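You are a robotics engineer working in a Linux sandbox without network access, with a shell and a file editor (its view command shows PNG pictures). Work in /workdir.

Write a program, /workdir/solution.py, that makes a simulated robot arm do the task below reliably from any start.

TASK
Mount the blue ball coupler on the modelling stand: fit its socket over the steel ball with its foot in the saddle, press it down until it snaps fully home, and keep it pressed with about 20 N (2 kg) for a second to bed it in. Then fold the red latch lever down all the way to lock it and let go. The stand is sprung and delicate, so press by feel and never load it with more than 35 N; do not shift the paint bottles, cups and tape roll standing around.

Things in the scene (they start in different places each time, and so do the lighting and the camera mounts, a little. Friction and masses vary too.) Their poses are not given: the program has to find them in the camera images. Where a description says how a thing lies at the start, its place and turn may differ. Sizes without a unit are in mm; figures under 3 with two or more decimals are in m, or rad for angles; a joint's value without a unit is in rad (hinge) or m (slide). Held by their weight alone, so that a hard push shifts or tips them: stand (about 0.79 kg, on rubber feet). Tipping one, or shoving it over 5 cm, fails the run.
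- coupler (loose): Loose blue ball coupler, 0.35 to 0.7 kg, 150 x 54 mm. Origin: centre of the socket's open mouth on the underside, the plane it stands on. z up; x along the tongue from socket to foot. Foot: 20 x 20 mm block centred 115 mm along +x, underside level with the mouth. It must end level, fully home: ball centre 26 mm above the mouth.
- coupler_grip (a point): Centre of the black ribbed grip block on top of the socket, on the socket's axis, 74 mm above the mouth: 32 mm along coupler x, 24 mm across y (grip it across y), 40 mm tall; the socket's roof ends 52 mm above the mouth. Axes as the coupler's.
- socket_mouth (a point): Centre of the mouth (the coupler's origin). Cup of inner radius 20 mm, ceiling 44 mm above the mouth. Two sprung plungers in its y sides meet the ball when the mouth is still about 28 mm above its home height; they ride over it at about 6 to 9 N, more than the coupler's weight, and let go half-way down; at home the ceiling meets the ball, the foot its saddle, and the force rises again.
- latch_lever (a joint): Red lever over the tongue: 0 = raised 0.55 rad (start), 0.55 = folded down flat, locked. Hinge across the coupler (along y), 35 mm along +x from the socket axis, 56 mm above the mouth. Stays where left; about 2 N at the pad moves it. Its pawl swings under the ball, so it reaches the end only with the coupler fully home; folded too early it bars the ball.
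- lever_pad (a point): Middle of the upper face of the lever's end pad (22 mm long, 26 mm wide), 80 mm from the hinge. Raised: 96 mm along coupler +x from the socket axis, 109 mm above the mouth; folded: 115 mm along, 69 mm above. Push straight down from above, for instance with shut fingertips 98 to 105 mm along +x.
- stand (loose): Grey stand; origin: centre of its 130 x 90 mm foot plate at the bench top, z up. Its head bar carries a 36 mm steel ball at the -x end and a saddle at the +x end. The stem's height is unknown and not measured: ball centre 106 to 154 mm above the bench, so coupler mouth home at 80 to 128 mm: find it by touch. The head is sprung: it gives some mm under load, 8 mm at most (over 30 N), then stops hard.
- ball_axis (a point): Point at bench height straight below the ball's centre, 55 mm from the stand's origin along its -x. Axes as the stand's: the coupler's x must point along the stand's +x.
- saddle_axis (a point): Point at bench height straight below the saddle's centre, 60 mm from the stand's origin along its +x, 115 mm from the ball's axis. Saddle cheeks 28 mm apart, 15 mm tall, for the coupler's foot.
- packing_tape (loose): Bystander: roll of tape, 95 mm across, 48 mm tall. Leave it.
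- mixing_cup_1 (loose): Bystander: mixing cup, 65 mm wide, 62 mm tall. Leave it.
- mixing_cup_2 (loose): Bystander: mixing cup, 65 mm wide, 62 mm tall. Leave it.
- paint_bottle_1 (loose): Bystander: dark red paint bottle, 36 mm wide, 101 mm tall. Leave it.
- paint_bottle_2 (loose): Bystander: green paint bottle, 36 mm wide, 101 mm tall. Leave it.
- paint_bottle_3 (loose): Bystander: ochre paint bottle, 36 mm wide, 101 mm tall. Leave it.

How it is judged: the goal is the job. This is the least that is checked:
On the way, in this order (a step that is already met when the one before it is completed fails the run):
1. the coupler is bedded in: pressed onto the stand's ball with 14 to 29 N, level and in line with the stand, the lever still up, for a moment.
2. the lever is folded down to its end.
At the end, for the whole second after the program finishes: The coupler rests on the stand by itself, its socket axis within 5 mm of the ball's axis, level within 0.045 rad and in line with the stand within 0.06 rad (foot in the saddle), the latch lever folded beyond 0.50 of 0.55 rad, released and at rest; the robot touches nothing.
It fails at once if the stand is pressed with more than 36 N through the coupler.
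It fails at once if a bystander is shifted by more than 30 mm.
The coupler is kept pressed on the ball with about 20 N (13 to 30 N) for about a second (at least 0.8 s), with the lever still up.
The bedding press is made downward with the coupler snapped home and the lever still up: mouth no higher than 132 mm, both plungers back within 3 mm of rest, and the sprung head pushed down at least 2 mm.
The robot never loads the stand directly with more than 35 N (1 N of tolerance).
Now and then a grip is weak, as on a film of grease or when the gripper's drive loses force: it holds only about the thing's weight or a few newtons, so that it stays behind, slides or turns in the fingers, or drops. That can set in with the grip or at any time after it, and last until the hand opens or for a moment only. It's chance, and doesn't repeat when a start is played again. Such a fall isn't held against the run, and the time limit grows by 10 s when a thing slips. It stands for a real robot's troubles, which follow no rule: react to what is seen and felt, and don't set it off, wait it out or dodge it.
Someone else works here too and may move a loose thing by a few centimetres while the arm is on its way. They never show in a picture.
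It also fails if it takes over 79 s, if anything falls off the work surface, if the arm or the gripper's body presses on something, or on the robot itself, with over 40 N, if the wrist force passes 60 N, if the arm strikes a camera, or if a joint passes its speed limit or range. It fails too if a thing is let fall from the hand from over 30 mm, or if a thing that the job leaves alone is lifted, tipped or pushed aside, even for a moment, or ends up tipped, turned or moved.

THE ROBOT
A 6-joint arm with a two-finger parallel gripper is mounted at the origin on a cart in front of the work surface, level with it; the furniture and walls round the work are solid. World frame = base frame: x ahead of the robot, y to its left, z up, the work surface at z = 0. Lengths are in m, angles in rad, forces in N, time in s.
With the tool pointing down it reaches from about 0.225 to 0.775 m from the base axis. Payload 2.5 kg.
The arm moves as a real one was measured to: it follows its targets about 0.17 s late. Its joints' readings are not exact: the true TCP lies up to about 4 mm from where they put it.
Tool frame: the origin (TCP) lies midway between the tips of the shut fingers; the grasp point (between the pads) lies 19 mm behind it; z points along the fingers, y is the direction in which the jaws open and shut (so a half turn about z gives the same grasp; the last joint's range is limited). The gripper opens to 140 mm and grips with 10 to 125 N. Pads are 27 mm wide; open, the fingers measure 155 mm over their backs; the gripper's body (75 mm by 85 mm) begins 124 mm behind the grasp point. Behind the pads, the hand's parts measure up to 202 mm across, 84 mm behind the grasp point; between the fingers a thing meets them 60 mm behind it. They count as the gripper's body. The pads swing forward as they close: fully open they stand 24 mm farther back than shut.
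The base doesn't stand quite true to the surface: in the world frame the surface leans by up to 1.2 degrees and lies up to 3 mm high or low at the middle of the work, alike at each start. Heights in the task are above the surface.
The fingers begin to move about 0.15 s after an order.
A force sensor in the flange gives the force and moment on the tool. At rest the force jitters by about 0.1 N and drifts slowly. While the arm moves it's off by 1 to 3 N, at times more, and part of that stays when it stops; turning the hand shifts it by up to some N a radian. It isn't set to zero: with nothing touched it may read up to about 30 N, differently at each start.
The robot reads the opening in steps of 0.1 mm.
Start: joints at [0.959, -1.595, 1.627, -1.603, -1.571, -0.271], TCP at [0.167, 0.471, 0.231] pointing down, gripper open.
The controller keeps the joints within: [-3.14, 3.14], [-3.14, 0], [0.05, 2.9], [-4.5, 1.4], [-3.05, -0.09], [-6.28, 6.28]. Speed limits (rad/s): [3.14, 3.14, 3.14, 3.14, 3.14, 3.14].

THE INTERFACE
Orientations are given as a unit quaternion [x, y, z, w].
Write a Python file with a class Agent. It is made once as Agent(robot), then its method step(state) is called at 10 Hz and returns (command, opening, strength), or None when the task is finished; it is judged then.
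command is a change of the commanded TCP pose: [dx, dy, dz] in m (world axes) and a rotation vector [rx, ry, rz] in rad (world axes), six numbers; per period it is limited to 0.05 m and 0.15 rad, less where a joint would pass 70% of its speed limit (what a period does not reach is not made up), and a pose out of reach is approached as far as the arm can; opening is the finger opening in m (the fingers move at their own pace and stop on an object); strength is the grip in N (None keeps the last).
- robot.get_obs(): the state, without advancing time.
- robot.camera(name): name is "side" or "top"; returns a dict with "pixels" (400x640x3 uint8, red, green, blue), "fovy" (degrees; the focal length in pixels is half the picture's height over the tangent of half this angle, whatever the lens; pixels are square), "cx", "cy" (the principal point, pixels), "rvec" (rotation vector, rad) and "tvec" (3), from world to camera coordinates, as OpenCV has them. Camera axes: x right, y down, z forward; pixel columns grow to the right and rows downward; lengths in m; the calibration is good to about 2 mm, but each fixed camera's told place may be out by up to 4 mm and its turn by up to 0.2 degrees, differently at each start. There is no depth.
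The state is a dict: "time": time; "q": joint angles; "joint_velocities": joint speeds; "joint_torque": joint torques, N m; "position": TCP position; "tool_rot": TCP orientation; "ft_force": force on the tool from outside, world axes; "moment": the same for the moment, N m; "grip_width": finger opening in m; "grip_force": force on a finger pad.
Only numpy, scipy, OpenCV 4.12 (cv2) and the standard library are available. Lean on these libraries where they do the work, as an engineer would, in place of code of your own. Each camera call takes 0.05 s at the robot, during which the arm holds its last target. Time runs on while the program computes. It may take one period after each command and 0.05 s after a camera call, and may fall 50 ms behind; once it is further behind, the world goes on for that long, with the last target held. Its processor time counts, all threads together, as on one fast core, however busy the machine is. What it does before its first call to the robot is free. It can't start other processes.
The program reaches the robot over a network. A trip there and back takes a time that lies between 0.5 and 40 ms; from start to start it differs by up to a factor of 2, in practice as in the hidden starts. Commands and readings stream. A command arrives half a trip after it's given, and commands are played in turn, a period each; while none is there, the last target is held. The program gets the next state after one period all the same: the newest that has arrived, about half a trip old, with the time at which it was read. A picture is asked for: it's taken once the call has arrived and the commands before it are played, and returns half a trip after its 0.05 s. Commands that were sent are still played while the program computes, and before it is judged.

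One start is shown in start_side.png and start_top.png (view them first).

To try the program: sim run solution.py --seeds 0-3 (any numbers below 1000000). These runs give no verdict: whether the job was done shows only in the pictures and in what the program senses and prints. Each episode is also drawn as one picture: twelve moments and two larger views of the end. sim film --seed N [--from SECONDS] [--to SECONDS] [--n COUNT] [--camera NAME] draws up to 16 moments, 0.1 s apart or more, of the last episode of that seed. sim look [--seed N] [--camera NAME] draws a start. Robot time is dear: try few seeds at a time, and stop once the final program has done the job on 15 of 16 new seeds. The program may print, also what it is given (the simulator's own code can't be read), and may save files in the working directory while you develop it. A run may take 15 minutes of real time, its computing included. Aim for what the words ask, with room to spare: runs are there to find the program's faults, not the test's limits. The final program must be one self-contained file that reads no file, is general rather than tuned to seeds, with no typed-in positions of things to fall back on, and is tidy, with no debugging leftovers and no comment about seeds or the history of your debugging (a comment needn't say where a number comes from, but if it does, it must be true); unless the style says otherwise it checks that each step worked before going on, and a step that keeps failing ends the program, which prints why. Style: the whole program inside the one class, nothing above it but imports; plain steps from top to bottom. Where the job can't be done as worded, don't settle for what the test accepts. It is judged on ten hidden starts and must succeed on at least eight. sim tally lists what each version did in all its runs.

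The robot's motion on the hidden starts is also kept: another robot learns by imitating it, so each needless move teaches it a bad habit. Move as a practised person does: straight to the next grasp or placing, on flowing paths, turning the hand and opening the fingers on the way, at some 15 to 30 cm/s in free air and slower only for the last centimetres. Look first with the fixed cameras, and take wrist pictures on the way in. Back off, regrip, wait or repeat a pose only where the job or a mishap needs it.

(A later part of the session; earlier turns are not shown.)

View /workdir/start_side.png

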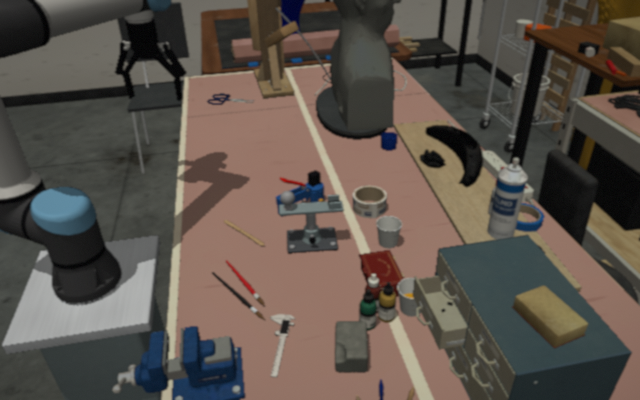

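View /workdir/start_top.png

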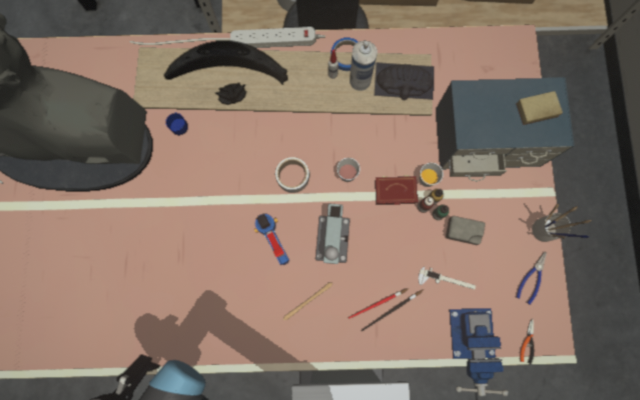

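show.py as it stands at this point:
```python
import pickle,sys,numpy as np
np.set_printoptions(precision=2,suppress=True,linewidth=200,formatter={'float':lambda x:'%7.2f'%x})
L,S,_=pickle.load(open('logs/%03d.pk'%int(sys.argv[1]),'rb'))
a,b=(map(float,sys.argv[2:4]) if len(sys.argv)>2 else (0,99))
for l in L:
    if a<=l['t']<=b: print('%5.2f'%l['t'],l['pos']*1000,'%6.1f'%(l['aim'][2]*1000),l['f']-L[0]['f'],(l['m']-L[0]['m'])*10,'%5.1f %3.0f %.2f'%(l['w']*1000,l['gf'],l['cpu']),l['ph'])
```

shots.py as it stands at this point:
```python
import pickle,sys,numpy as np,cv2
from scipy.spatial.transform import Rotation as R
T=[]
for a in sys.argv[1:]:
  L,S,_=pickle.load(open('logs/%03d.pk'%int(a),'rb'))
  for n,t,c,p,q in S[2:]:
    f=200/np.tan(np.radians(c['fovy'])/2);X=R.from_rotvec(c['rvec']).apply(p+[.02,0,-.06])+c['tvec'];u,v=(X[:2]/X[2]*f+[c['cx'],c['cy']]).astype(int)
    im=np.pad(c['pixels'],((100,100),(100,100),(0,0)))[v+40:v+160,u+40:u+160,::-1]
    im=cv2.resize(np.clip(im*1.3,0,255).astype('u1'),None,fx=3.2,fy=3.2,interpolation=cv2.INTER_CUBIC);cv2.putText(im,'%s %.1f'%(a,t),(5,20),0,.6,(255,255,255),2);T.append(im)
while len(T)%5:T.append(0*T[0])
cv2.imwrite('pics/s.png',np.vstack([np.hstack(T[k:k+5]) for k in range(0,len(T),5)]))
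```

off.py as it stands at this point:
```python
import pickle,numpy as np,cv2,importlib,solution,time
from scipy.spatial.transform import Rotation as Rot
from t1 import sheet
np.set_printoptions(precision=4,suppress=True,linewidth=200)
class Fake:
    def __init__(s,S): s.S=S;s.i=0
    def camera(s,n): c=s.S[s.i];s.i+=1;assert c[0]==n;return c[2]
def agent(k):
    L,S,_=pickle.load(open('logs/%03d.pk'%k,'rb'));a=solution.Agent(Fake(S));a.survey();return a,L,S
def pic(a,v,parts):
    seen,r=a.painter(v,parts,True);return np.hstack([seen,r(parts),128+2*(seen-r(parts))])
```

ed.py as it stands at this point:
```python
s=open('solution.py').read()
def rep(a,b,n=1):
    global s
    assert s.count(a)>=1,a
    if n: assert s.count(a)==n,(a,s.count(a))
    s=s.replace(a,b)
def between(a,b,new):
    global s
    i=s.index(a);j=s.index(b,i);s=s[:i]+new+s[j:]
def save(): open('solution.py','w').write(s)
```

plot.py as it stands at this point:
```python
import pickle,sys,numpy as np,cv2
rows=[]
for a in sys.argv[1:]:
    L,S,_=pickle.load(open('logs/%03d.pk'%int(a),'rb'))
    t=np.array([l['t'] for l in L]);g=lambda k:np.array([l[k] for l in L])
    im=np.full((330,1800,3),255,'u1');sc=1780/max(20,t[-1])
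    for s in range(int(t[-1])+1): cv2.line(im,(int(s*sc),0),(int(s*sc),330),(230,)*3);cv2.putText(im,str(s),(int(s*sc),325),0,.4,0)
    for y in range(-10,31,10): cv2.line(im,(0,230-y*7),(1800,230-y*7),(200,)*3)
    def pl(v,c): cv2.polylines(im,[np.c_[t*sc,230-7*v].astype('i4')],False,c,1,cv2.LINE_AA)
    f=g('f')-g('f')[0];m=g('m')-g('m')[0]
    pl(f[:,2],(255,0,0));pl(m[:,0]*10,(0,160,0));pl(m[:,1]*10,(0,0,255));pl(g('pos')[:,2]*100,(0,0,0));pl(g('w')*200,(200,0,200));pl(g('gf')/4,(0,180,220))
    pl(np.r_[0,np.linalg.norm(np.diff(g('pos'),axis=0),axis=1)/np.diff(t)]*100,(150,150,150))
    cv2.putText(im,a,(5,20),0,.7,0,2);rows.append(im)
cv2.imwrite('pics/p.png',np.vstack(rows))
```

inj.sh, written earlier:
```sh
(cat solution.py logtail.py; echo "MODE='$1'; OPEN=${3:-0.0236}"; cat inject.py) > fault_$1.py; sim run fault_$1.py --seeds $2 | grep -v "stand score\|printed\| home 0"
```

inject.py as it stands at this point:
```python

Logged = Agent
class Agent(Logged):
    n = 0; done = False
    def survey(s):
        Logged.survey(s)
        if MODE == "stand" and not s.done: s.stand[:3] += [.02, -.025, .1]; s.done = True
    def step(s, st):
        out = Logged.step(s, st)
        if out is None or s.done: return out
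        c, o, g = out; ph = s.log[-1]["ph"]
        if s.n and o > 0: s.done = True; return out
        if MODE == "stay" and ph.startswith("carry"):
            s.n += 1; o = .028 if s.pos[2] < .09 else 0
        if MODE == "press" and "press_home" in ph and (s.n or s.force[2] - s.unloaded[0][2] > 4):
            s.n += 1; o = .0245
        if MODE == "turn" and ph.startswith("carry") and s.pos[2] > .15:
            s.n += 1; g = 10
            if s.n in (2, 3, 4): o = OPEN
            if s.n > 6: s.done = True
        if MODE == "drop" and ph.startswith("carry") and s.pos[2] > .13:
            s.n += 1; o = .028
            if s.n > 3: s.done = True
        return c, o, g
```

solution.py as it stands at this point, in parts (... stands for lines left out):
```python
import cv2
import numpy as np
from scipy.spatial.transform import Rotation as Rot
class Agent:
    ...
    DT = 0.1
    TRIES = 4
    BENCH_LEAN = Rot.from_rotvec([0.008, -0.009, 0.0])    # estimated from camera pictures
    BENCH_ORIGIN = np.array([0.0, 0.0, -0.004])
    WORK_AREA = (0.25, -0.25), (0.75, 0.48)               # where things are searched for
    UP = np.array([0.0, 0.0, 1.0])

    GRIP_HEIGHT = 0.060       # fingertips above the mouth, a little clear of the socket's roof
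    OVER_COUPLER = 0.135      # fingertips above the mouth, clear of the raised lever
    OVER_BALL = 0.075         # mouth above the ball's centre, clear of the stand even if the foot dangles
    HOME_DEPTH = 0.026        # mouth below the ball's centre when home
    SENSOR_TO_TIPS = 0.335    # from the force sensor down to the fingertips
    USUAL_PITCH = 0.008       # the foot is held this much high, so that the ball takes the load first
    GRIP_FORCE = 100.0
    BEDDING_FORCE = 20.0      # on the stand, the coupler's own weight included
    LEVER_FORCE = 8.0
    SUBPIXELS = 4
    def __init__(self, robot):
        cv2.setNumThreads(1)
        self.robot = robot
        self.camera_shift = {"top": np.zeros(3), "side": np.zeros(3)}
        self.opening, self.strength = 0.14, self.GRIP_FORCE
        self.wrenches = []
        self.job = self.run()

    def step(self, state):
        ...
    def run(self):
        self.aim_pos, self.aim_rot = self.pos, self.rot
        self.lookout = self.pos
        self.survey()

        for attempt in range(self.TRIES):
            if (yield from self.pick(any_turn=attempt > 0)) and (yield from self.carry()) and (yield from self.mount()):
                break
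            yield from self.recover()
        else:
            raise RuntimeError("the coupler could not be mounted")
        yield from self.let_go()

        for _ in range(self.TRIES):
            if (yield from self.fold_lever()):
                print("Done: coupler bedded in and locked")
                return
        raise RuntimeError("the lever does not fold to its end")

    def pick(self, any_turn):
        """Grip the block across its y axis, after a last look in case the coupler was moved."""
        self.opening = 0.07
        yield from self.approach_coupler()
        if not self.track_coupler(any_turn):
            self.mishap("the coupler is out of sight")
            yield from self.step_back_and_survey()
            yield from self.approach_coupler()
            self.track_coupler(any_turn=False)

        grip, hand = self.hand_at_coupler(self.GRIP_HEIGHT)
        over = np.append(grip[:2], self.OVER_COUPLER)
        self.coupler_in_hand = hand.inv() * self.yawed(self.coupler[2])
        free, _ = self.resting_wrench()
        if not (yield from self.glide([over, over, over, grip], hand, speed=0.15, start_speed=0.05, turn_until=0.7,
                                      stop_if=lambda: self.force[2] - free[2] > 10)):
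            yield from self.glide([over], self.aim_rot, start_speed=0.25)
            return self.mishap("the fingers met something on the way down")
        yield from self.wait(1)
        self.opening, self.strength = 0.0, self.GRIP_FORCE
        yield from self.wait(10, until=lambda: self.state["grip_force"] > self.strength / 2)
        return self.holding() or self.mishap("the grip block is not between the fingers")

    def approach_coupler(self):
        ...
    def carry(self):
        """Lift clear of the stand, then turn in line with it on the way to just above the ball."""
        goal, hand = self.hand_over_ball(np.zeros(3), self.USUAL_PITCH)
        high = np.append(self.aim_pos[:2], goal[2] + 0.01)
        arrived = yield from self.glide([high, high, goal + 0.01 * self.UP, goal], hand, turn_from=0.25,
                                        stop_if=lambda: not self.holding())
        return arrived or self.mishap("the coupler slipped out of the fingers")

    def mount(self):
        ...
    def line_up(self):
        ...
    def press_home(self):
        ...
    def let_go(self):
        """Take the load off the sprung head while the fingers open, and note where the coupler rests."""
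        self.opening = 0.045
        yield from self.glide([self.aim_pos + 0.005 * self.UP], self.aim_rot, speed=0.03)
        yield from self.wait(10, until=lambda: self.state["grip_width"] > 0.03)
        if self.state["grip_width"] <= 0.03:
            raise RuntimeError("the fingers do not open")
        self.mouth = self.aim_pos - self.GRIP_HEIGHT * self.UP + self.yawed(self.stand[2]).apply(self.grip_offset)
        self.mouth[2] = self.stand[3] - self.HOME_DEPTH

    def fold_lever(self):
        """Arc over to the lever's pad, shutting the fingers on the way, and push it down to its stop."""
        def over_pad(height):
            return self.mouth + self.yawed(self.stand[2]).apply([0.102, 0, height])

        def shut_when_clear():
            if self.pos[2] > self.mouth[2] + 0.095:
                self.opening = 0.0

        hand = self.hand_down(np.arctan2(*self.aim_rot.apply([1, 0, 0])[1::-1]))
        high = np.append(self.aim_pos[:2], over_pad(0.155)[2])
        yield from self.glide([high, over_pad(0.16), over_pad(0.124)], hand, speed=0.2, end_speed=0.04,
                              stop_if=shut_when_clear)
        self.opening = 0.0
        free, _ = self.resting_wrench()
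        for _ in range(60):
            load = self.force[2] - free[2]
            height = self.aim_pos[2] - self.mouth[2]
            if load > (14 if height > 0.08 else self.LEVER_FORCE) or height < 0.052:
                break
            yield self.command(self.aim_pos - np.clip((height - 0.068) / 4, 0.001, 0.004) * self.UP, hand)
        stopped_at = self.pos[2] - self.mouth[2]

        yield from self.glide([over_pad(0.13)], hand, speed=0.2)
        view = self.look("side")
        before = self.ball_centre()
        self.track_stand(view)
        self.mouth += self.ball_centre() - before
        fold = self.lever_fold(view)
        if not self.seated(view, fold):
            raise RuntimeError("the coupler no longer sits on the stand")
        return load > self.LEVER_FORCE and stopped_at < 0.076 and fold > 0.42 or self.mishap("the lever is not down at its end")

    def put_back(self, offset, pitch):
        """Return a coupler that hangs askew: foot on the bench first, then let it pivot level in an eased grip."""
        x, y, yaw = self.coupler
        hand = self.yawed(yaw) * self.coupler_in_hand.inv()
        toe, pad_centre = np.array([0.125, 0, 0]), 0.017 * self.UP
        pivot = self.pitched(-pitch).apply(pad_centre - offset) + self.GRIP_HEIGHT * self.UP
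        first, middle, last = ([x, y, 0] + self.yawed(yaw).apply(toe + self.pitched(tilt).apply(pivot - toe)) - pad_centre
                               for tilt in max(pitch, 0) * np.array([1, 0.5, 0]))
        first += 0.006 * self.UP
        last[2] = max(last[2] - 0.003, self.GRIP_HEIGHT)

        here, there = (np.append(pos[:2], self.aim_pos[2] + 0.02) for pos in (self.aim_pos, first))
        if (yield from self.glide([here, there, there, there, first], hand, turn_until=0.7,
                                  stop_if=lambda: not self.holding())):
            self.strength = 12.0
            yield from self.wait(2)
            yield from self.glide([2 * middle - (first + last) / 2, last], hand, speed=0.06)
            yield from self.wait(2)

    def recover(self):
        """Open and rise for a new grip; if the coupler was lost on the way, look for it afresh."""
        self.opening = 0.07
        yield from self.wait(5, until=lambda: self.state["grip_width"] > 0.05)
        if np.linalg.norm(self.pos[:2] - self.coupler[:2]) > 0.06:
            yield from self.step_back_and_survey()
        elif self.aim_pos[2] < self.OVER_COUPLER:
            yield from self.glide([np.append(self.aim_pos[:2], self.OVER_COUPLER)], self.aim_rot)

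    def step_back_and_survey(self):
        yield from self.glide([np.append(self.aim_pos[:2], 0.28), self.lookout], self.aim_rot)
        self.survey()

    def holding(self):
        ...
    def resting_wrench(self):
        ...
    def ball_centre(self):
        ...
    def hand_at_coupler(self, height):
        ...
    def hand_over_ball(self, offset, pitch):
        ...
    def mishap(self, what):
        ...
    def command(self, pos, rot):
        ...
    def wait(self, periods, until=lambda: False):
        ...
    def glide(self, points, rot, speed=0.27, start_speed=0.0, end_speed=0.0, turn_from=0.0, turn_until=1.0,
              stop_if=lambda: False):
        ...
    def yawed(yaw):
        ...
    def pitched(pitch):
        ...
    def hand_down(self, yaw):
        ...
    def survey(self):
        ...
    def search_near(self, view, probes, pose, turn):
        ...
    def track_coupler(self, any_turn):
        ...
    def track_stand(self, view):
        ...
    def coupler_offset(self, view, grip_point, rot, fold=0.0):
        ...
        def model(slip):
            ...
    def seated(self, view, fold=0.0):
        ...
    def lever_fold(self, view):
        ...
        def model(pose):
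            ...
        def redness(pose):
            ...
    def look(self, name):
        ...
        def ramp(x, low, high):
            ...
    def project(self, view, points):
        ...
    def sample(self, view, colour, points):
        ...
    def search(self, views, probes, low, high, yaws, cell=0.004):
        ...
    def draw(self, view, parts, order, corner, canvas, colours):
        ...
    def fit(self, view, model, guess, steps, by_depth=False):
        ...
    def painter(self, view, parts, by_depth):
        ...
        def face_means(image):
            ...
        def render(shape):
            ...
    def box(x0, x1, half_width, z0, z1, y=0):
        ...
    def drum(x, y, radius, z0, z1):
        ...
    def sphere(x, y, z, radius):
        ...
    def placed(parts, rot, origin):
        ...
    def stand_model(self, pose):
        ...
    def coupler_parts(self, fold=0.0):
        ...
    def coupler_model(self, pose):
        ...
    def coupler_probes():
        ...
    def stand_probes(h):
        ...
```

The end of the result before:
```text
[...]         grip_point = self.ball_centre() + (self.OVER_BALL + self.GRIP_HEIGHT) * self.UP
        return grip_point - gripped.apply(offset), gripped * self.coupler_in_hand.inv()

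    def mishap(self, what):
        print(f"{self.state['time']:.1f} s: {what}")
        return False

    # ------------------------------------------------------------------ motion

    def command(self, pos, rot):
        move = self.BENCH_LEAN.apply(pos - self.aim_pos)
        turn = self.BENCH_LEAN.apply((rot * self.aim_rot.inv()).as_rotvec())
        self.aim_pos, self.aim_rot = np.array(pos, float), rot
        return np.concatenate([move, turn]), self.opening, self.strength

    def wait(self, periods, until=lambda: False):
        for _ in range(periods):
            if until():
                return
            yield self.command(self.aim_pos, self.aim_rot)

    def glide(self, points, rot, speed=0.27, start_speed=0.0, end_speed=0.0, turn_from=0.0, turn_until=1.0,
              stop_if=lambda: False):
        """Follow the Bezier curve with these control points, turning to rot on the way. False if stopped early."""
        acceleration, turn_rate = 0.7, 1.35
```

```bash
cd /workdir; python3 show.py 23 8.6 11; python3 shots.py 23 24; sim film --seed 5 --from 3.9 --to 5.4 --n 16 --camera side; sim film --seed 3 --from 8.5 --to 10.9 --n 8 --camera side
```

View /workdir/pics/s.png

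View /workdir/pics/film_36_3.png

```text
 8.68 [ 443.74  209.54  285.22]  235.8 [  -0.47   -0.42   -4.08] [   0.05    0.63    0.06]  19.4 103 0.00 mount/line_up/put_back/glide
 8.78 [ 442.89  223.56  275.53]  209.8 [  -1.67    0.56   -3.97] [   1.79    0.49    0.04]  19.4 103 0.00 mount/line_up/put_back/glide
 8.88 [ 442.09  234.26  257.27]  185.3 [  -0.88   -0.16   -5.06] [   2.77    0.63    0.11]  19.4 103 0.00 mount/line_up/put_back/glide
 8.98 [ 441.63  239.51  233.90]  167.0 [   0.97   -0.74   -5.69] [   1.69    0.28    0.13]  19.4 103 0.00 mount/line_up/put_back/glide
 9.08 [ 441.40  241.54  209.21]  155.3 [  -0.23    1.58   -6.53] [   0.89    0.06   -0.10]  19.4 103 0.00 mount/line_up/put_back/glide
 9.18 [ 441.08  242.17  186.67]  149.5 [  -0.36   -0.06   -6.89] [   0.54    0.09   -0.09]  19.4 103 0.00 mount/line_up/put_back/glide
 9.28 [ 440.75  242.31  169.20]  149.5 [  -1.00    0.20   -6.79] [   0.51   -0.01    0.01]  19.4 103 0.00 mount/line_up/put_back/wait
 9.38 [ 440.52  242.32  157.58]  149.5 [  -1.35   -0.18   -7.41] [   0.51    0.05   -0.19]  20.0  89 0.00 mount/line_up/put_back/wait
 9.48 [ 440.38  242.30  151.79]  148.4 [  -1.19   -0.51   -5.76] [   0.37    0.61    0.16]  20.0  89 0.00 mount/line_up/put_back/glide
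 9.58 [ 440.48  242.27  149.88]  146.6 [  -0.78    0.19   -5.68] [   0.87    0.60   -0.07]  20.0  89 0.00 mount/line_up/put_back/glide
 9.68 [ 441.20  241.09  148.92]  144.8 [  -1.25    0.64   -5.60] [   1.10    0.76   -0.10]  20.0  89 0.00 mount/line_up/put_back/glide
 9.78 [ 442.96  237.88  147.67]  142.7 [  -1.30    0.75   -5.94] [   0.95    0.61   -0.07]  20.0  89 0.00 mount/line_up/put_back/glide
 9.88 [ 445.34  233.48  146.04]  140.5 [  -0.81   -0.02   -5.24] [   0.32    0.38    0.06]  20.0  89 0.00 mount/line_up/put_back/glide
 9.98 [ 447.92  228.70  144.17]  138.1 [  -1.04   -0.22   -6.18] [   0.50    0.30   -0.02]  20.0  89 0.00 mount/line_up/put_back/glide
10.08 [ 450.54  223.85  142.13]  135.6 [  -1.19    0.69   -6.81] [   0.36    0.32    0.03]  20.0  89 0.00 mount/line_up/put_back/glide
10.18 [ 453.15  219.01  139.92]  132.8 [  -1.03    0.23   -5.98] [   0.21    0.23    0.04]  20.0  89 0.00 mount/line_up/put_back/glide
10.28 [ 455.83  214.34  137.70]  130.0 [  -3.42    0.41    5.97] [   7.53   12.13    0.12]  20.0  91 0.00 mount/line_up/put_back/glide
10.38 [ 459.02  210.06  136.28]  126.9 [  -5.10    1.66   19.52] [   8.70   19.24    0.27]  20.0  92 0.00 mount/line_up/put_back/glide
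10.48 [ 462.39  205.20  134.58]  123.7 [  -3.74   -1.92   31.42] [  -0.25   14.54    0.79]  20.0  93 0.00 mount/line_up/put_back/glide
10.58 [ 465.64  200.25  132.56]  120.3 [  -1.24   -4.42   40.53] [ -11.49   11.93    1.16]  20.1  93 0.00 mount/line_up/put_back/glide
10.68 [ 468.79  195.31  130.24]  116.8 [  -0.99   -9.01   47.93] [ -24.55    9.35    1.66]  20.2  93 0.00 mount/line_up/put_back/glide
10.78 [ 471.80  190.41  127.62]  113.1 [   0.64  -12.35   48.30] [ -37.17    5.08    2.26]  20.4  92 0.00 mount/line_up/put_back/glide
10.88 [ 474.67  185.58  124.71]  109.3 [   1.75  -17.60   53.16] [ -52.31   -0.09    2.49]  20.5  93 0.00 mount/line_up/put_back/glide
picture: /workdir/pics/part_1_5.png
picture: /workdir/pics/part_2_3.png
```

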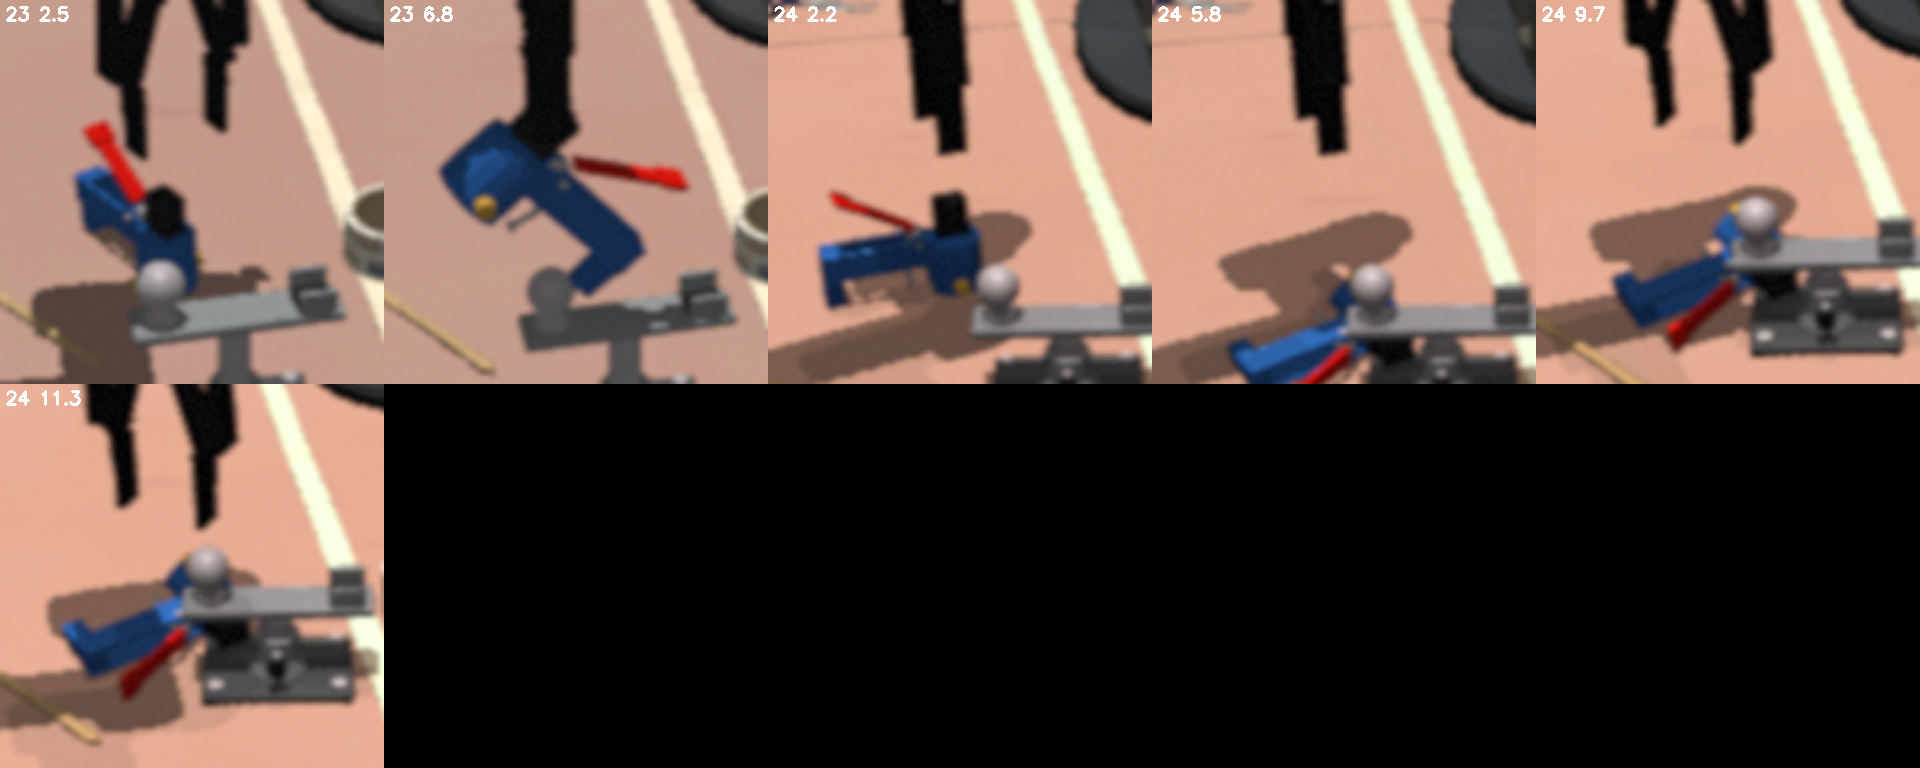

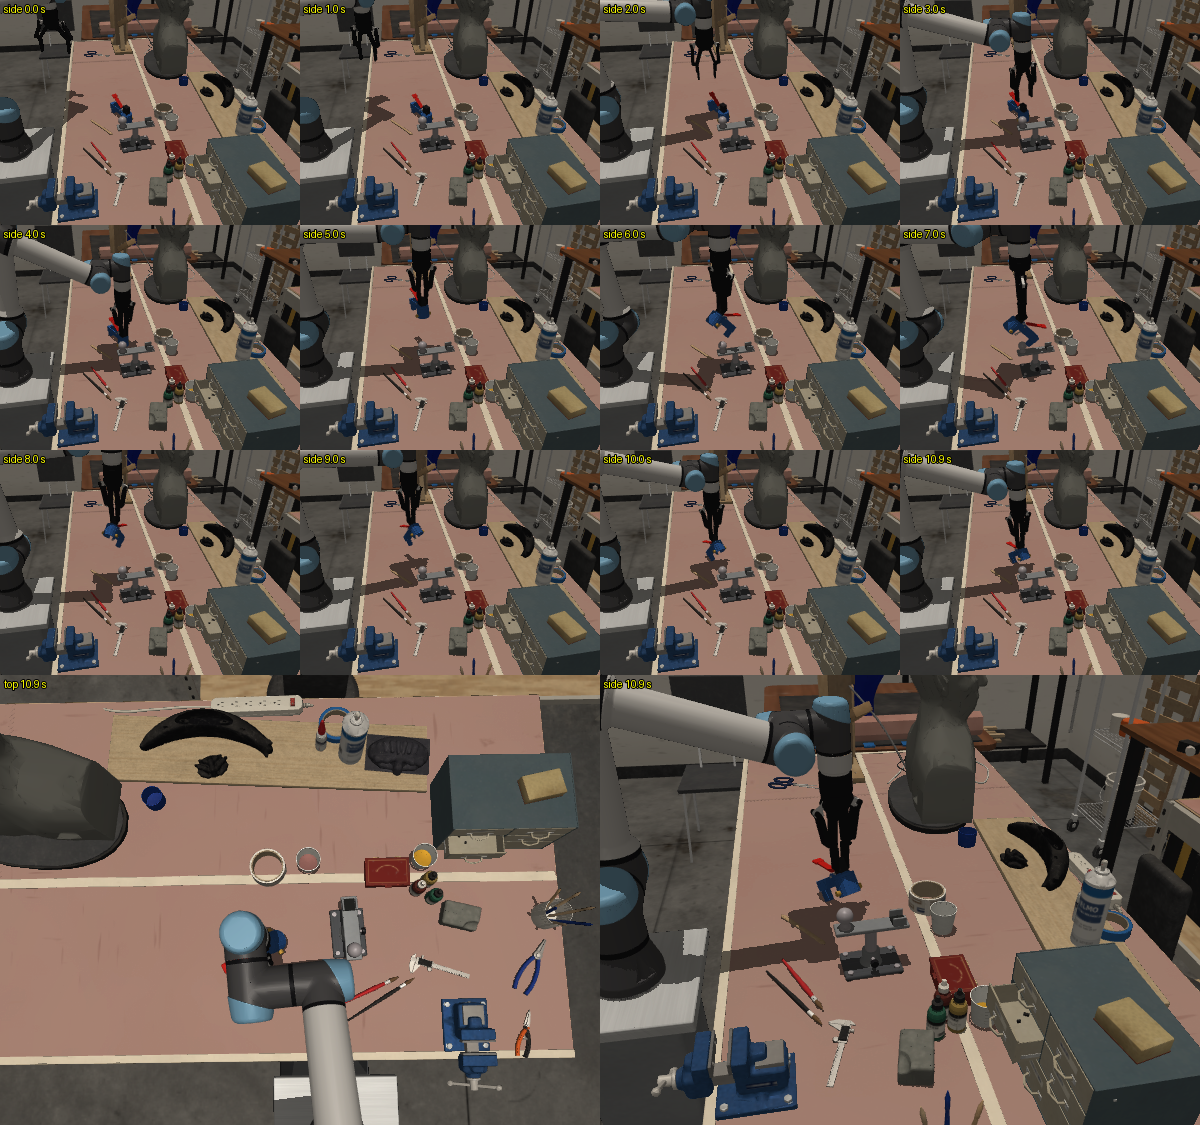

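```bash
cd /workdir; cat > t8.py <<'E'
from off import *
a,L,S=agent(24)
for i in range(2,len(S)):
    v=a.look('side');print(S[i][1],a.search_near(v,a.coupler_probes(),a.coupler_by_side,np.pi))
for k in [1]+list(range(3,23)):
    a,L,S=agent(k);v=a.look('side');sc,g=a.search_near(v,a.coupler_probes(),a.coupler_by_side,np.pi)
    a.robot.i=0;t=a.look('top');s=a.look('side')
    print(k,'side %.2f dyaw %.2f'%(sc,g[2]-a.coupler_by_side[2]),'both %.2f top %.2f'%tuple(a.search(vs,a.coupler_probes(),*a.WORK_AREA,np.radians(np.arange(0,360,10)))[0] for vs in([t,s],[t])))
E
python3 t8.py; sed -n '300,400p' solution.py
```

```text
2.2 (0.7804336547851562, array([0.5047, 0.3152, 3.3514]))
5.7917 (0.30965711359392134, array([0.4927, 0.2312, 4.1514]))
9.6833 (0.27422834697522613, array([0.4887, 0.2312, 5.0514]))
11.275 (0.275851333350466, array([0.5207, 0.2352, 4.1514]))
1 side 0.84 dyaw 0.06 both 0.84 top 0.86
3 side 0.70 dyaw 0.06 both 0.82 top 0.91
4 side 0.95 dyaw -0.04 both 0.87 top 0.82
5 side 0.84 dyaw 0.06 both 0.80 top 0.76
6 side 0.78 dyaw 0.06 both 0.87 top 0.87
7 side 0.50 dyaw 0.06 both 0.73 top 0.87
8 side 0.75 dyaw -0.04 both 0.71 top 0.71
9 side 0.70 dyaw 0.06 both 0.73 top 0.79
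10 side 0.84 dyaw -0.04 both 0.79 top 0.79
11 side 0.89 dyaw 0.06 both 0.83 top 0.78
12 side 0.66 dyaw 0.06 both 0.71 top 0.77
13 side 0.80 dyaw -0.14 both 0.81 top 0.78
14 side 0.71 dyaw 0.06 both 0.75 top 0.79
15 side 0.89 dyaw 0.06 both 0.83 top 0.79
16 side 0.74 dyaw 0.06 both 0.70 top 0.70
17 side 0.86 dyaw 0.06 both 0.85 top 0.85
18 side 0.84 dyaw -0.14 both 0.80 top 0.79
19 side 0.89 dyaw 0.06 both 0.83 top 0.78
20 side 0.67 dyaw -0.04 both 0.71 top 0.77
21 side 0.71 dyaw 0.06 both 0.75 top 0.79
22 side 0.89 dyaw 0.16 both 0.83 top 0.79
        acceleration, turn_rate = 0.7, 1.35
        u = np.linspace(0, 1, 200)
        curve = np.array([self.aim_pos, *points])[:, None]
        while len(curve) > 1:
            curve = (1 - u[:, None]) * curve[:-1] + u[:, None] * curve[1:]
        start, turn = self.aim_rot, (rot * self.aim_rot.inv()).as_rotvec()
        share = np.clip((u - turn_from) / (turn_until - turn_from), 0, 1)
        share = share ** 2 * (3 - 2 * share)

        lengths = np.maximum(np.linalg.norm(np.diff(curve[0], axis=0), axis=1),
                             np.diff(share) * np.linalg.norm(turn) * speed / turn_rate) + 1e-9
        done = np.cumsum(lengths) - lengths / 2
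        speeds = np.sqrt(np.minimum(start_speed ** 2 + 2 * acceleration * done,
                                    end_speed ** 2 + 2 * acceleration * (lengths.sum() - done)))
        times = np.append(0, np.cumsum(lengths / np.minimum(speeds, speed)))
        for t in np.linspace(0, times[-1], int(times[-1] / self.DT) + 2)[1:]:
            if stop_if():
                return False
            pos = np.array([np.interp(t, times, axis) for axis in curve[0].T])
            yield self.command(pos, Rot.from_rotvec(np.interp(t, times, share) * turn) * start)
        return True

    @staticmethod
    def yawed(yaw):
        return Rot.from_rotvec([0, 0, yaw])

    @staticmethod
    def pitched(pitch):
        return Rot.from_rotvec([0, pitch, 0])

    def hand_down(self, yaw):
        return self.yawed(yaw) * Rot.from_rotvec([np.pi, 0, 0])

    # ------------------------------------------------------------------ finding things

    def survey(self):
        """Find the stand (x, y, yaw, ball height) and the coupler (x, y, yaw) anywhere in the work area."""
        self.camera_shift = {"top": np.zeros(3), "side": np.zeros(3)}
        top, side = self.look("top"), self.look("side")
        score, guess, height = max(((*self.search([top, side], self.stand_probes(h), *self.WORK_AREA, np.arange(-8, 9) * 0.1), h)
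                                    for h in (112, 130, 148)), key=lambda found: found[0])
        if score < 0.4:
            raise RuntimeError("the stand is not to be seen")
        by_side = self.fit(side, self.stand_model, [*guess, height / 1000], [0.001, 0.001, 0.015, 0.001])
        by_top = self.fit(top, lambda pose: self.stand_model([*pose, by_side[3]]), guess, [0.001, 0.001, 0.015])

        # The cameras' calibrations disagree by millimetres: take a weighted mean and shift both onto it.
        pose = by_top + [0.5, 0.35, 0.4] * (by_side[:3] - by_top)
        self.stand = np.append(pose, by_side[3])
        self.camera_shift["top"][:2] = (by_top - pose)[:2]
        self.camera_shift["side"][:2] = (by_side[:3] - pose)[:2]

        score, guess = self.search([top, side], self.coupler_probes(), *self.WORK_AREA, np.radians(np.arange(0, 360, 10)))
        if score < 0.5:
            raise RuntimeError("the coupler is not to be seen standing on the bench")
        self.coupler = self.fit(top, self.coupler_model, guess, [0.001, 0.001, 0.015], by_depth=True)
        self.coupler_by_side = self.fit(side, self.coupler_model, self.coupler, [0.001, 0.001, 0.015], by_depth=True)

    def search_near(self, view, probes, pose, turn):
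        return self.search([view], probes, pose[:2] - 0.08, pose[:2] + 0.08, pose[2] + np.arange(-turn, turn + 0.05, 0.1))

    def track_coupler(self, any_turn):
        """Follow any move of the coupler on the bench since the side camera last saw it. False if it is gone."""
        view = self.look("side")
        score, guess = self.search_near(view, self.coupler_probes(), self.coupler_by_side, np.pi if any_turn else 0.6)
        if score < 0.28:
            return False
        if abs(guess[2] - self.coupler_by_side[2]) < 0.25:    # within the search's vagueness
            guess[2] = self.coupler_by_side[2]
        pose = self.fit(view, self.coupler_model, guess, [0.001, 0.001, 0.015], by_depth=True)
        change = pose - self.coupler_by_side
        if np.any(np.abs(change) > [0.003, 0.005, 0.12]):
            self.coupler, self.coupler_by_side = self.coupler + change, pose
        return True

    def track_stand(self, view):
        """Update the stand's pose from a side picture; the old pose stays unless it has really changed."""
        height = self.stand[3]
        score, guess = self.search_near(view, self.stand_probes(round(1000 * height)), self.stand, 0.6)
        if score < 0.3:
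            raise RuntimeError("the stand is no longer to be seen")
        pose = self.fit(view, lambda pose: self.stand_model([*pose, height]), guess, [0.001, 0.001, 0.015])
        if np.any(np.abs(pose - self.stand[:3]) > [0.0015, 0.002, 0.025]):
            self.stand = np.append(pose, height)

    def coupler_offset(self, view, grip_point, rot, fold=0.0):
        """How far the coupler is off an expected pose: shift along its x and z, and pitch (positive: foot down)."""
        parts = self.placed(self.coupler_parts(fold), Rot.identity(), -self.GRIP_HEIGHT * self.UP)

        def model(slip):
            return self.placed(parts, rot * self.pitched(slip[2]), grip_point + rot.apply([slip[0], 0, slip[1]]))

        slips = np.mgrid[-0.03:0.025:0.003, -0.039:0.034:0.003, -0.3:1.1:0.05].reshape(3, -1).T
        cos, sin = np.cos(slips[:, 2]), np.sin(slips[:, 2])
        scores = 0
        for colour, weight, point in self.coupler_probes():
            if colour == "blue" or colour == "red" and fold < 0.1:
                x, y, z = np.array(point) / 1000 - self.GRIP_HEIGHT * self.UP
                points = np.column_stack([slips[:, 0] + cos * x + sin * z, 0 * cos + y, slips[:, 1] - sin * x + cos * z])
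                scores += weight * self.sample(view, colour, points @ rot.as_matrix().T + grip_point)
        return self.fit(view, model, slips[scores.argmax()], [0.001, 0.001, 0.015], by_depth=True)
```

```bash
cd /workdir; cat > e7.py <<'E'
from ed import *
rep('''            self.strength = 12.0
            yield from self.wait(2)
            yield from self.glide([2 * middle - (first + last) / 2, last], hand, speed=0.06)
''','''            self.opening = 0.0234    # just under the block's width: a grip of 10 to 20 N
            yield from self.wait(3)
            free, _ = self.resting_wrench()
            yield from self.glide([2 * middle - (first + last) / 2, last], hand, speed=0.05,
                                  stop_if=lambda: np.linalg.norm(self.force - free) > 25)
''')
rep('self.opening, self.strength = 0.0, self.GRIP_FORCE','self.opening = 0.0')
rep('self.opening, self.strength = 0.14, self.GRIP_FORCE','self.opening = 0.14')
rep('self.strength / 2','self.GRIP_FORCE / 2')
rep('self.opening, self.strength\n','self.opening, self.GRIP_FORCE\n')
rep('pick(any_turn=attempt > 0)','pick(after_mishap=attempt > 0)')
rep('any_turn','after_mishap',0)
rep('if score < 0.28:','if score < (0.55 if after_mishap else 0.28):    # after a fall it may be lying on its side')
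rep('''        if score < 0.5:
            raise RuntimeError("the coupler is not to be seen standing on the bench")''','''        if score < 0.58:
            raise RuntimeError("the coupler is not standing upright in the work area")''')
rep('''        score, guess, height = max(((*self.search([top, side], self.stand_probes(h), *self.WORK_AREA, np.arange(-8, 9) * 0.1), h)
                                    for h in (112, 130, 148)), key=lambda found: found[0])
''','''        yaws = np.linspace(-0.8, 0.8, 17)
        matches = [(*self.search([top, side], self.stand_probes(h), *self.WORK_AREA, yaws), h) for h in (112, 130, 148)]
        score, guess, height = max(matches, key=lambda match: match[0])
''')
rep('''        return load > self.LEVER_FORCE and stopped_at < 0.076 and fold > 0.42 or self.mishap("the lever is not down at its end")''',
'''        felt_stop = load > self.LEVER_FORCE and stopped_at < 0.076
        return (felt_stop and fold > 0.42) or self.mishap("the lever is not down at its end")''')
rep('colour == "blue" or colour == "red" and fold < 0.1','colour == "blue" or (colour == "red" and fold < 0.1)')
rep('on the way to just above the ball','on the way to above the ball')
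save()
E
python3 e7.py; sed -i 's/if s.n and o > 0: s.done/if s.n and o > 0.02: s.done/' inject.py; sh inj.sh turn 3;  sh inj.sh drop 6; sh inj.sh turn 15 0.0239
```

```text
seed 3: ran (29.29 s, 0.44 s of it while the program computed)
  peaks (forces smoothed over 0.04 s; joint_speed as a share of its limit): {'wrist_N': 21.27, 'joint_speed': 0.4}; upsets: ['coupler was moved 25 mm at 1.9 s']
    offset [-0.0123 -0.01    0.8972]
    7.0 s: the coupler has shifted in the fingers
    offset [ 0.0084 -0.0076 -0.0016]
    offset [-0.0005 -0.0077 -0.0355]
    fold 0.553
    offset [ 0.0006 -0.0029 -0.0135]
    Done: coupler bedded in and locked
    log /workdir/logs/025.pk
seed 3 drawn, picture: /workdir/pics/film_38_3.png
1 run
seed 6: ran (9.02 s, 0.49 s of it while the program computed)
  peaks (forces smoothed over 0.04 s; joint_speed as a share of its limit): {'wrist_N': 7.15, 'joint_speed': 0.33}
    5.0 s: the coupler slipped out of the fingers
    Giving up: the coupler is not standing upright in the work area
    log /workdir/logs/026.pk
seed 6 drawn, picture: /workdir/pics/film_39_6.png
1 run
seed 15: ran (9.6 s, 0.24 s of it while the program computed)
  peaks (forces smoothed over 0.04 s; joint_speed as a share of its limit): {'wrist_N': 6.0, 'joint_speed': 0.4}
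    5.2 s: the coupler slipped out of the fingers
    Giving up: the coupler is not standing upright in the work area
    log /workdir/logs/027.pk
seed 15 drawn, picture: /workdir/pics/film_40_15.png
1 run
```

```bash
cd /workdir; python3 plot.py 25; python3 - <<'E'
import pickle,cv2,numpy as np
T=[]
for k in(26,27):
    L,S,_=pickle.load(open('logs/%03d.pk'%k,'rb'))
    T.append(np.hstack([cv2.resize(s[2]['pixels'][130:310,180:420,::-1],None,fx=3.5,fy=3.5,interpolation=cv2.INTER_CUBIC) for s in S[-2:]]))
cv2.imwrite('pics/s.png',np.vstack(T))
E
```

View /workdir/pics/s.png

View /workdir/pics/p.png

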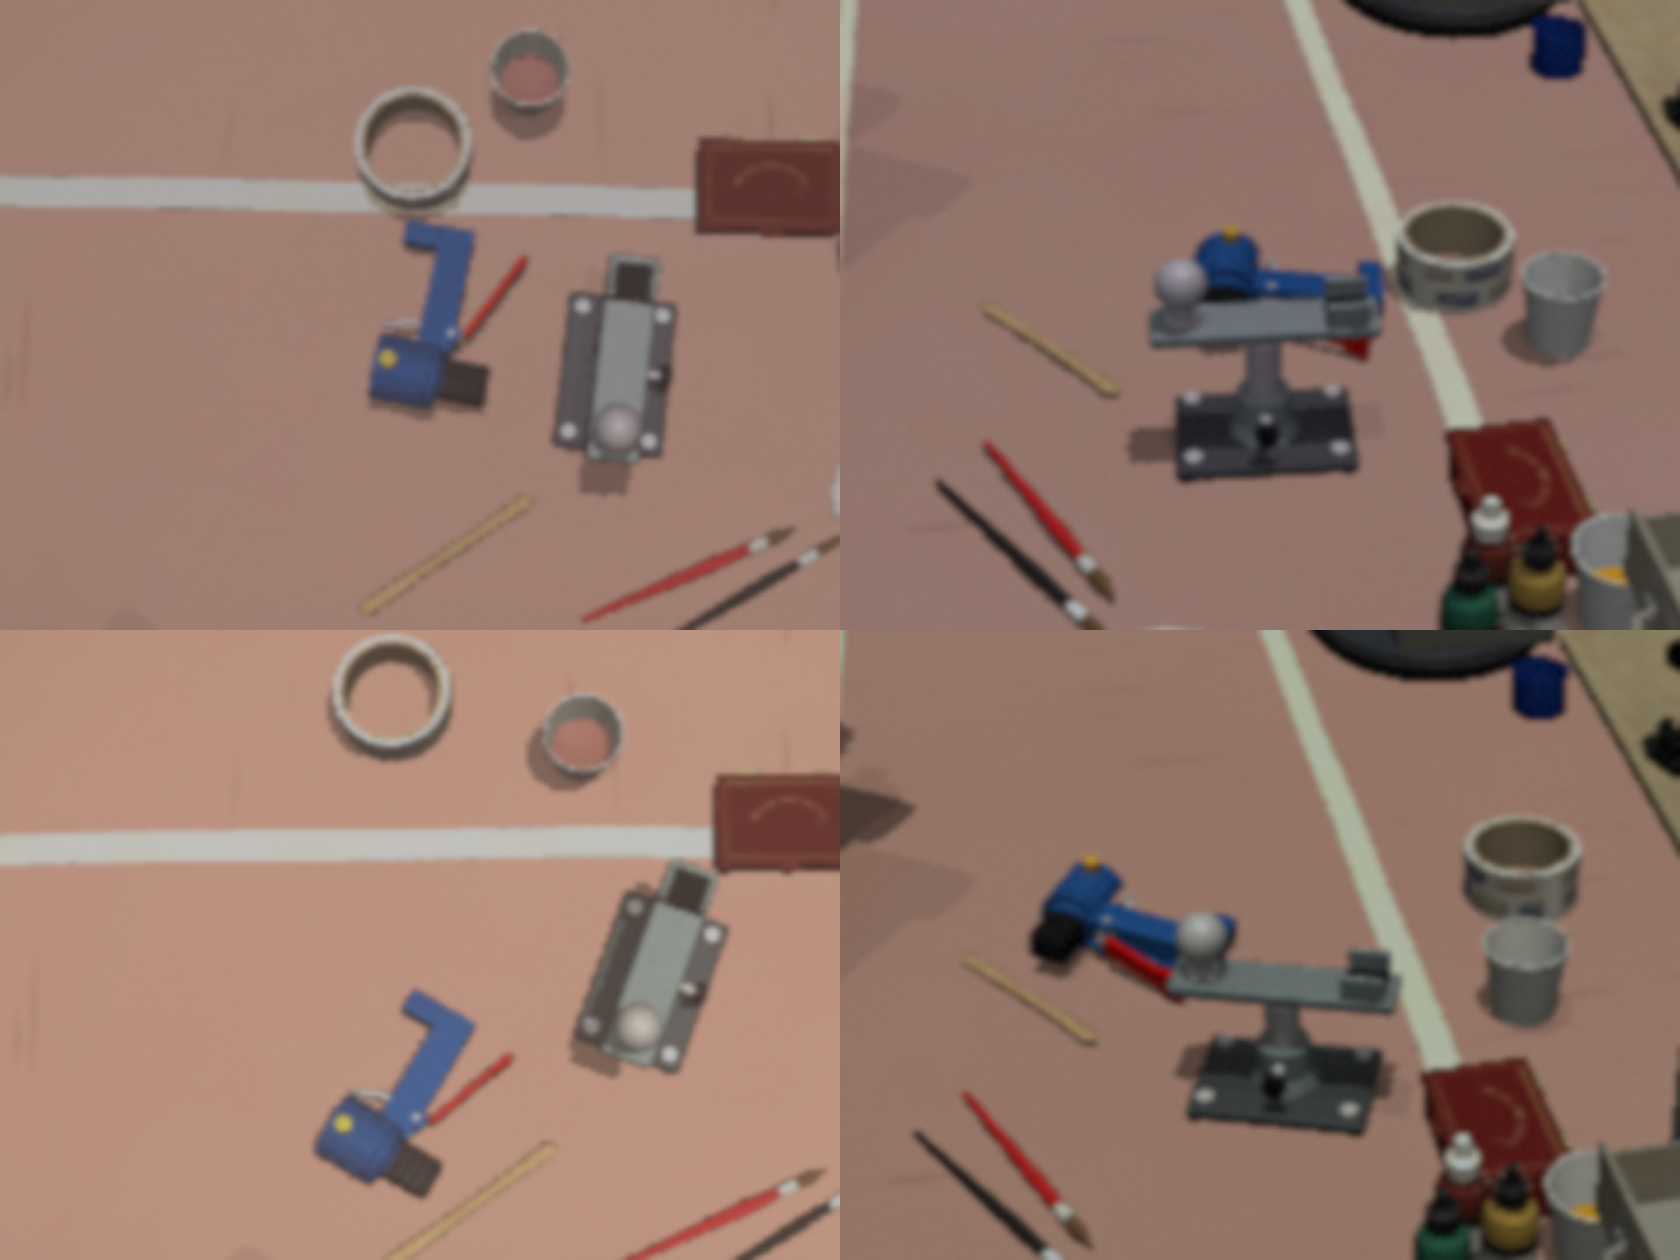

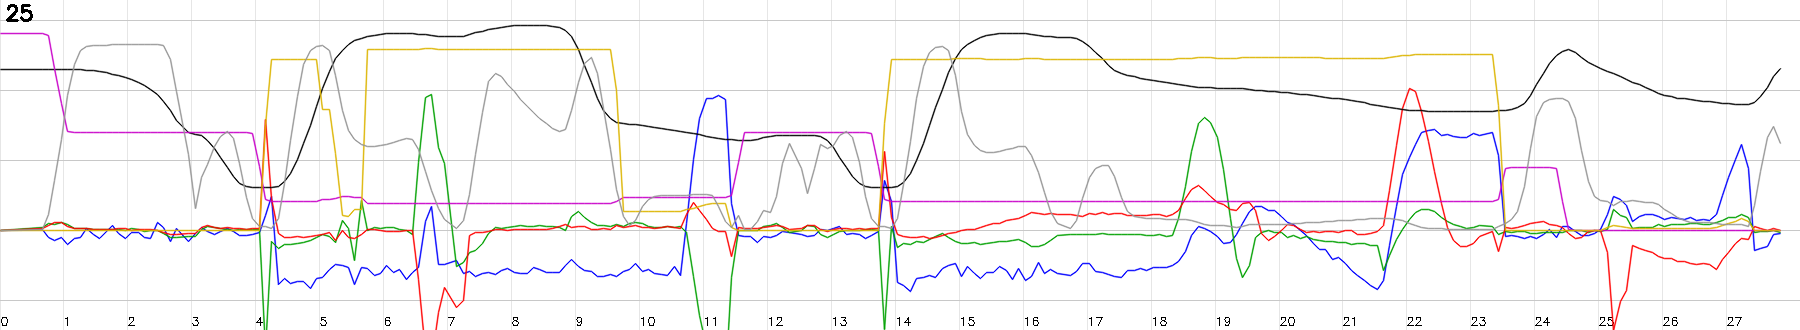

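```bash
cd /workdir; cat > e8.py <<'E'
from ed import *
between('        first += 0.006 * self.UP','    def recover(self','''
        here, there = (np.append(pos[:2], self.aim_pos[2] + 0.02) for pos in (self.aim_pos, first))
        if not (yield from self.glide([here, there, there, there, first + 0.006 * self.UP], hand, turn_until=0.7,
                                      stop_if=lambda: not self.holding())):
            return
        self.opening = 0.0234    # just under the block's width: a grip of 10 to 20 N
        yield from self.wait(4)
        free, _ = self.resting_wrench()
        yield from self.glide([np.append(first[:2], max(first[2] - 0.02, self.GRIP_HEIGHT))], hand, speed=0.012,
                              stop_if=lambda: self.force[2] - free[2] > 2.5)
        middle, last = middle + self.pos - first, last + self.pos - first
        last[2] = max(last[2], self.GRIP_HEIGHT)
        yield from self.glide([2 * middle - (self.pos + last) / 2, last], hand, speed=0.05,
                              stop_if=lambda: np.linalg.norm(self.force - free) > 35)
        yield from self.wait(2)

''')
rep("clear of the stand even if the foot dangles","leaving room for a foot that has sagged")
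save()
E
python3 e8.py; sh inj.sh turn 3,12; python3 plot.py 28 29; sim tally
```

View /workdir/pics/p.png

```text
seed 3: ran (35.05 s, 0.21 s of it while the program computed)
  peaks (forces smoothed over 0.04 s; joint_speed as a share of its limit): {'wrist_N': 22.75, 'joint_speed': 0.4}; upsets: ['coupler was moved 25 mm at 1.7 s']
    4.6 s: the coupler slipped out of the fingers
    offset [-0.0112 -0.0095  0.8649]
    9.9 s: the coupler has shifted in the fingers
    offset [ 0.0096 -0.0072  0.0063]
    offset [-0.0005 -0.0062 -0.008 ]
    fold 0.549
    offset [-0.     -0.0032 -0.0132]
    Done: coupler bedded in and locked
    log /workdir/logs/028.pk
seed 12: ran (28.33 s, 0.17 s of it while the program computed)
  peaks (forces smoothed over 0.04 s; joint_speed as a share of its limit): {'wrist_N': 15.77, 'joint_speed': 0.22}
    offset [-0.0211 -0.007   0.8188]
    5.7 s: the coupler has shifted in the fingers
    offset [-0.0002 -0.0026  0.0087]
    offset [-0.0038 -0.0061 -0.0123]
    fold 0.550
    offset [-0.0024 -0.0026 -0.0004]
    Done: coupler bedded in and locked
    log /workdir/logs/029.pk
seed 3 drawn, picture: /workdir/pics/film_42_3.png
seed 12 drawn, picture: /workdir/pics/film_42_12.png
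2 run
versions 1-3: 17 runs
version 4, dev.py: 6 runs, on seeds 2,5-9; peak wrist force 16 N, highest fall 0 mm, largest shift of a thing to be left alone 0 mm
version 5, dev.py: 8 runs, on seeds 10-17; peak wrist force 16 N, highest fall 0 mm, largest shift of a thing to be left alone 0 mm
version 6, fault_stay.py: 1 runs, on seeds 10; peak wrist force 14 N, highest fall 0 mm, largest shift of a thing to be left alone 0 mm
version 7, fault_press.py: 1 runs, on seeds 11; peak wrist force 15 N, highest fall 0 mm, largest shift of a thing to be left alone 0 mm
version 8, fault_turn.py: 1 runs, on seeds 12; peak wrist force 14 N, highest fall 0 mm, largest shift of a thing to be left alone 0 mm
version 9, fault_stand.py: 1 runs, on seeds 14; peak wrist force 15 N, highest fall 0 mm, largest shift of a thing to be left alone 0 mm
version 10, fault_turn.py: 1 runs, on seeds 3; peak wrist force 60 N, highest fall 0 mm, largest shift of a thing to be left alone 0 mm
version 11, fault_drop.py: 1 runs, on seeds 5; peak wrist force 50 N, highest fall 92 mm, largest shift of a thing to be left alone 0 mm
version 12, fault_turn.py: 1 runs, on seeds 3; peak wrist force 21 N, highest fall 32 mm, largest shift of a thing to be left alone 0 mm
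version 13, fault_drop.py: 1 runs, on seeds 6; peak wrist force 7 N, highest fall 110 mm, largest shift of a thing to be left alone 0 mm
version 14, fault_turn.py: 1 runs, on seeds 15; peak wrist force 6 N, highest fall 62 mm, largest shift of a thing to be left alone 0 mm
version 15, fault_turn.py: 2 runs, on seeds 3,12; peak wrist force 23 N, highest fall 17 mm, largest shift of a thing to be left alone 0 mm
The program as it stands hasn't run.
```

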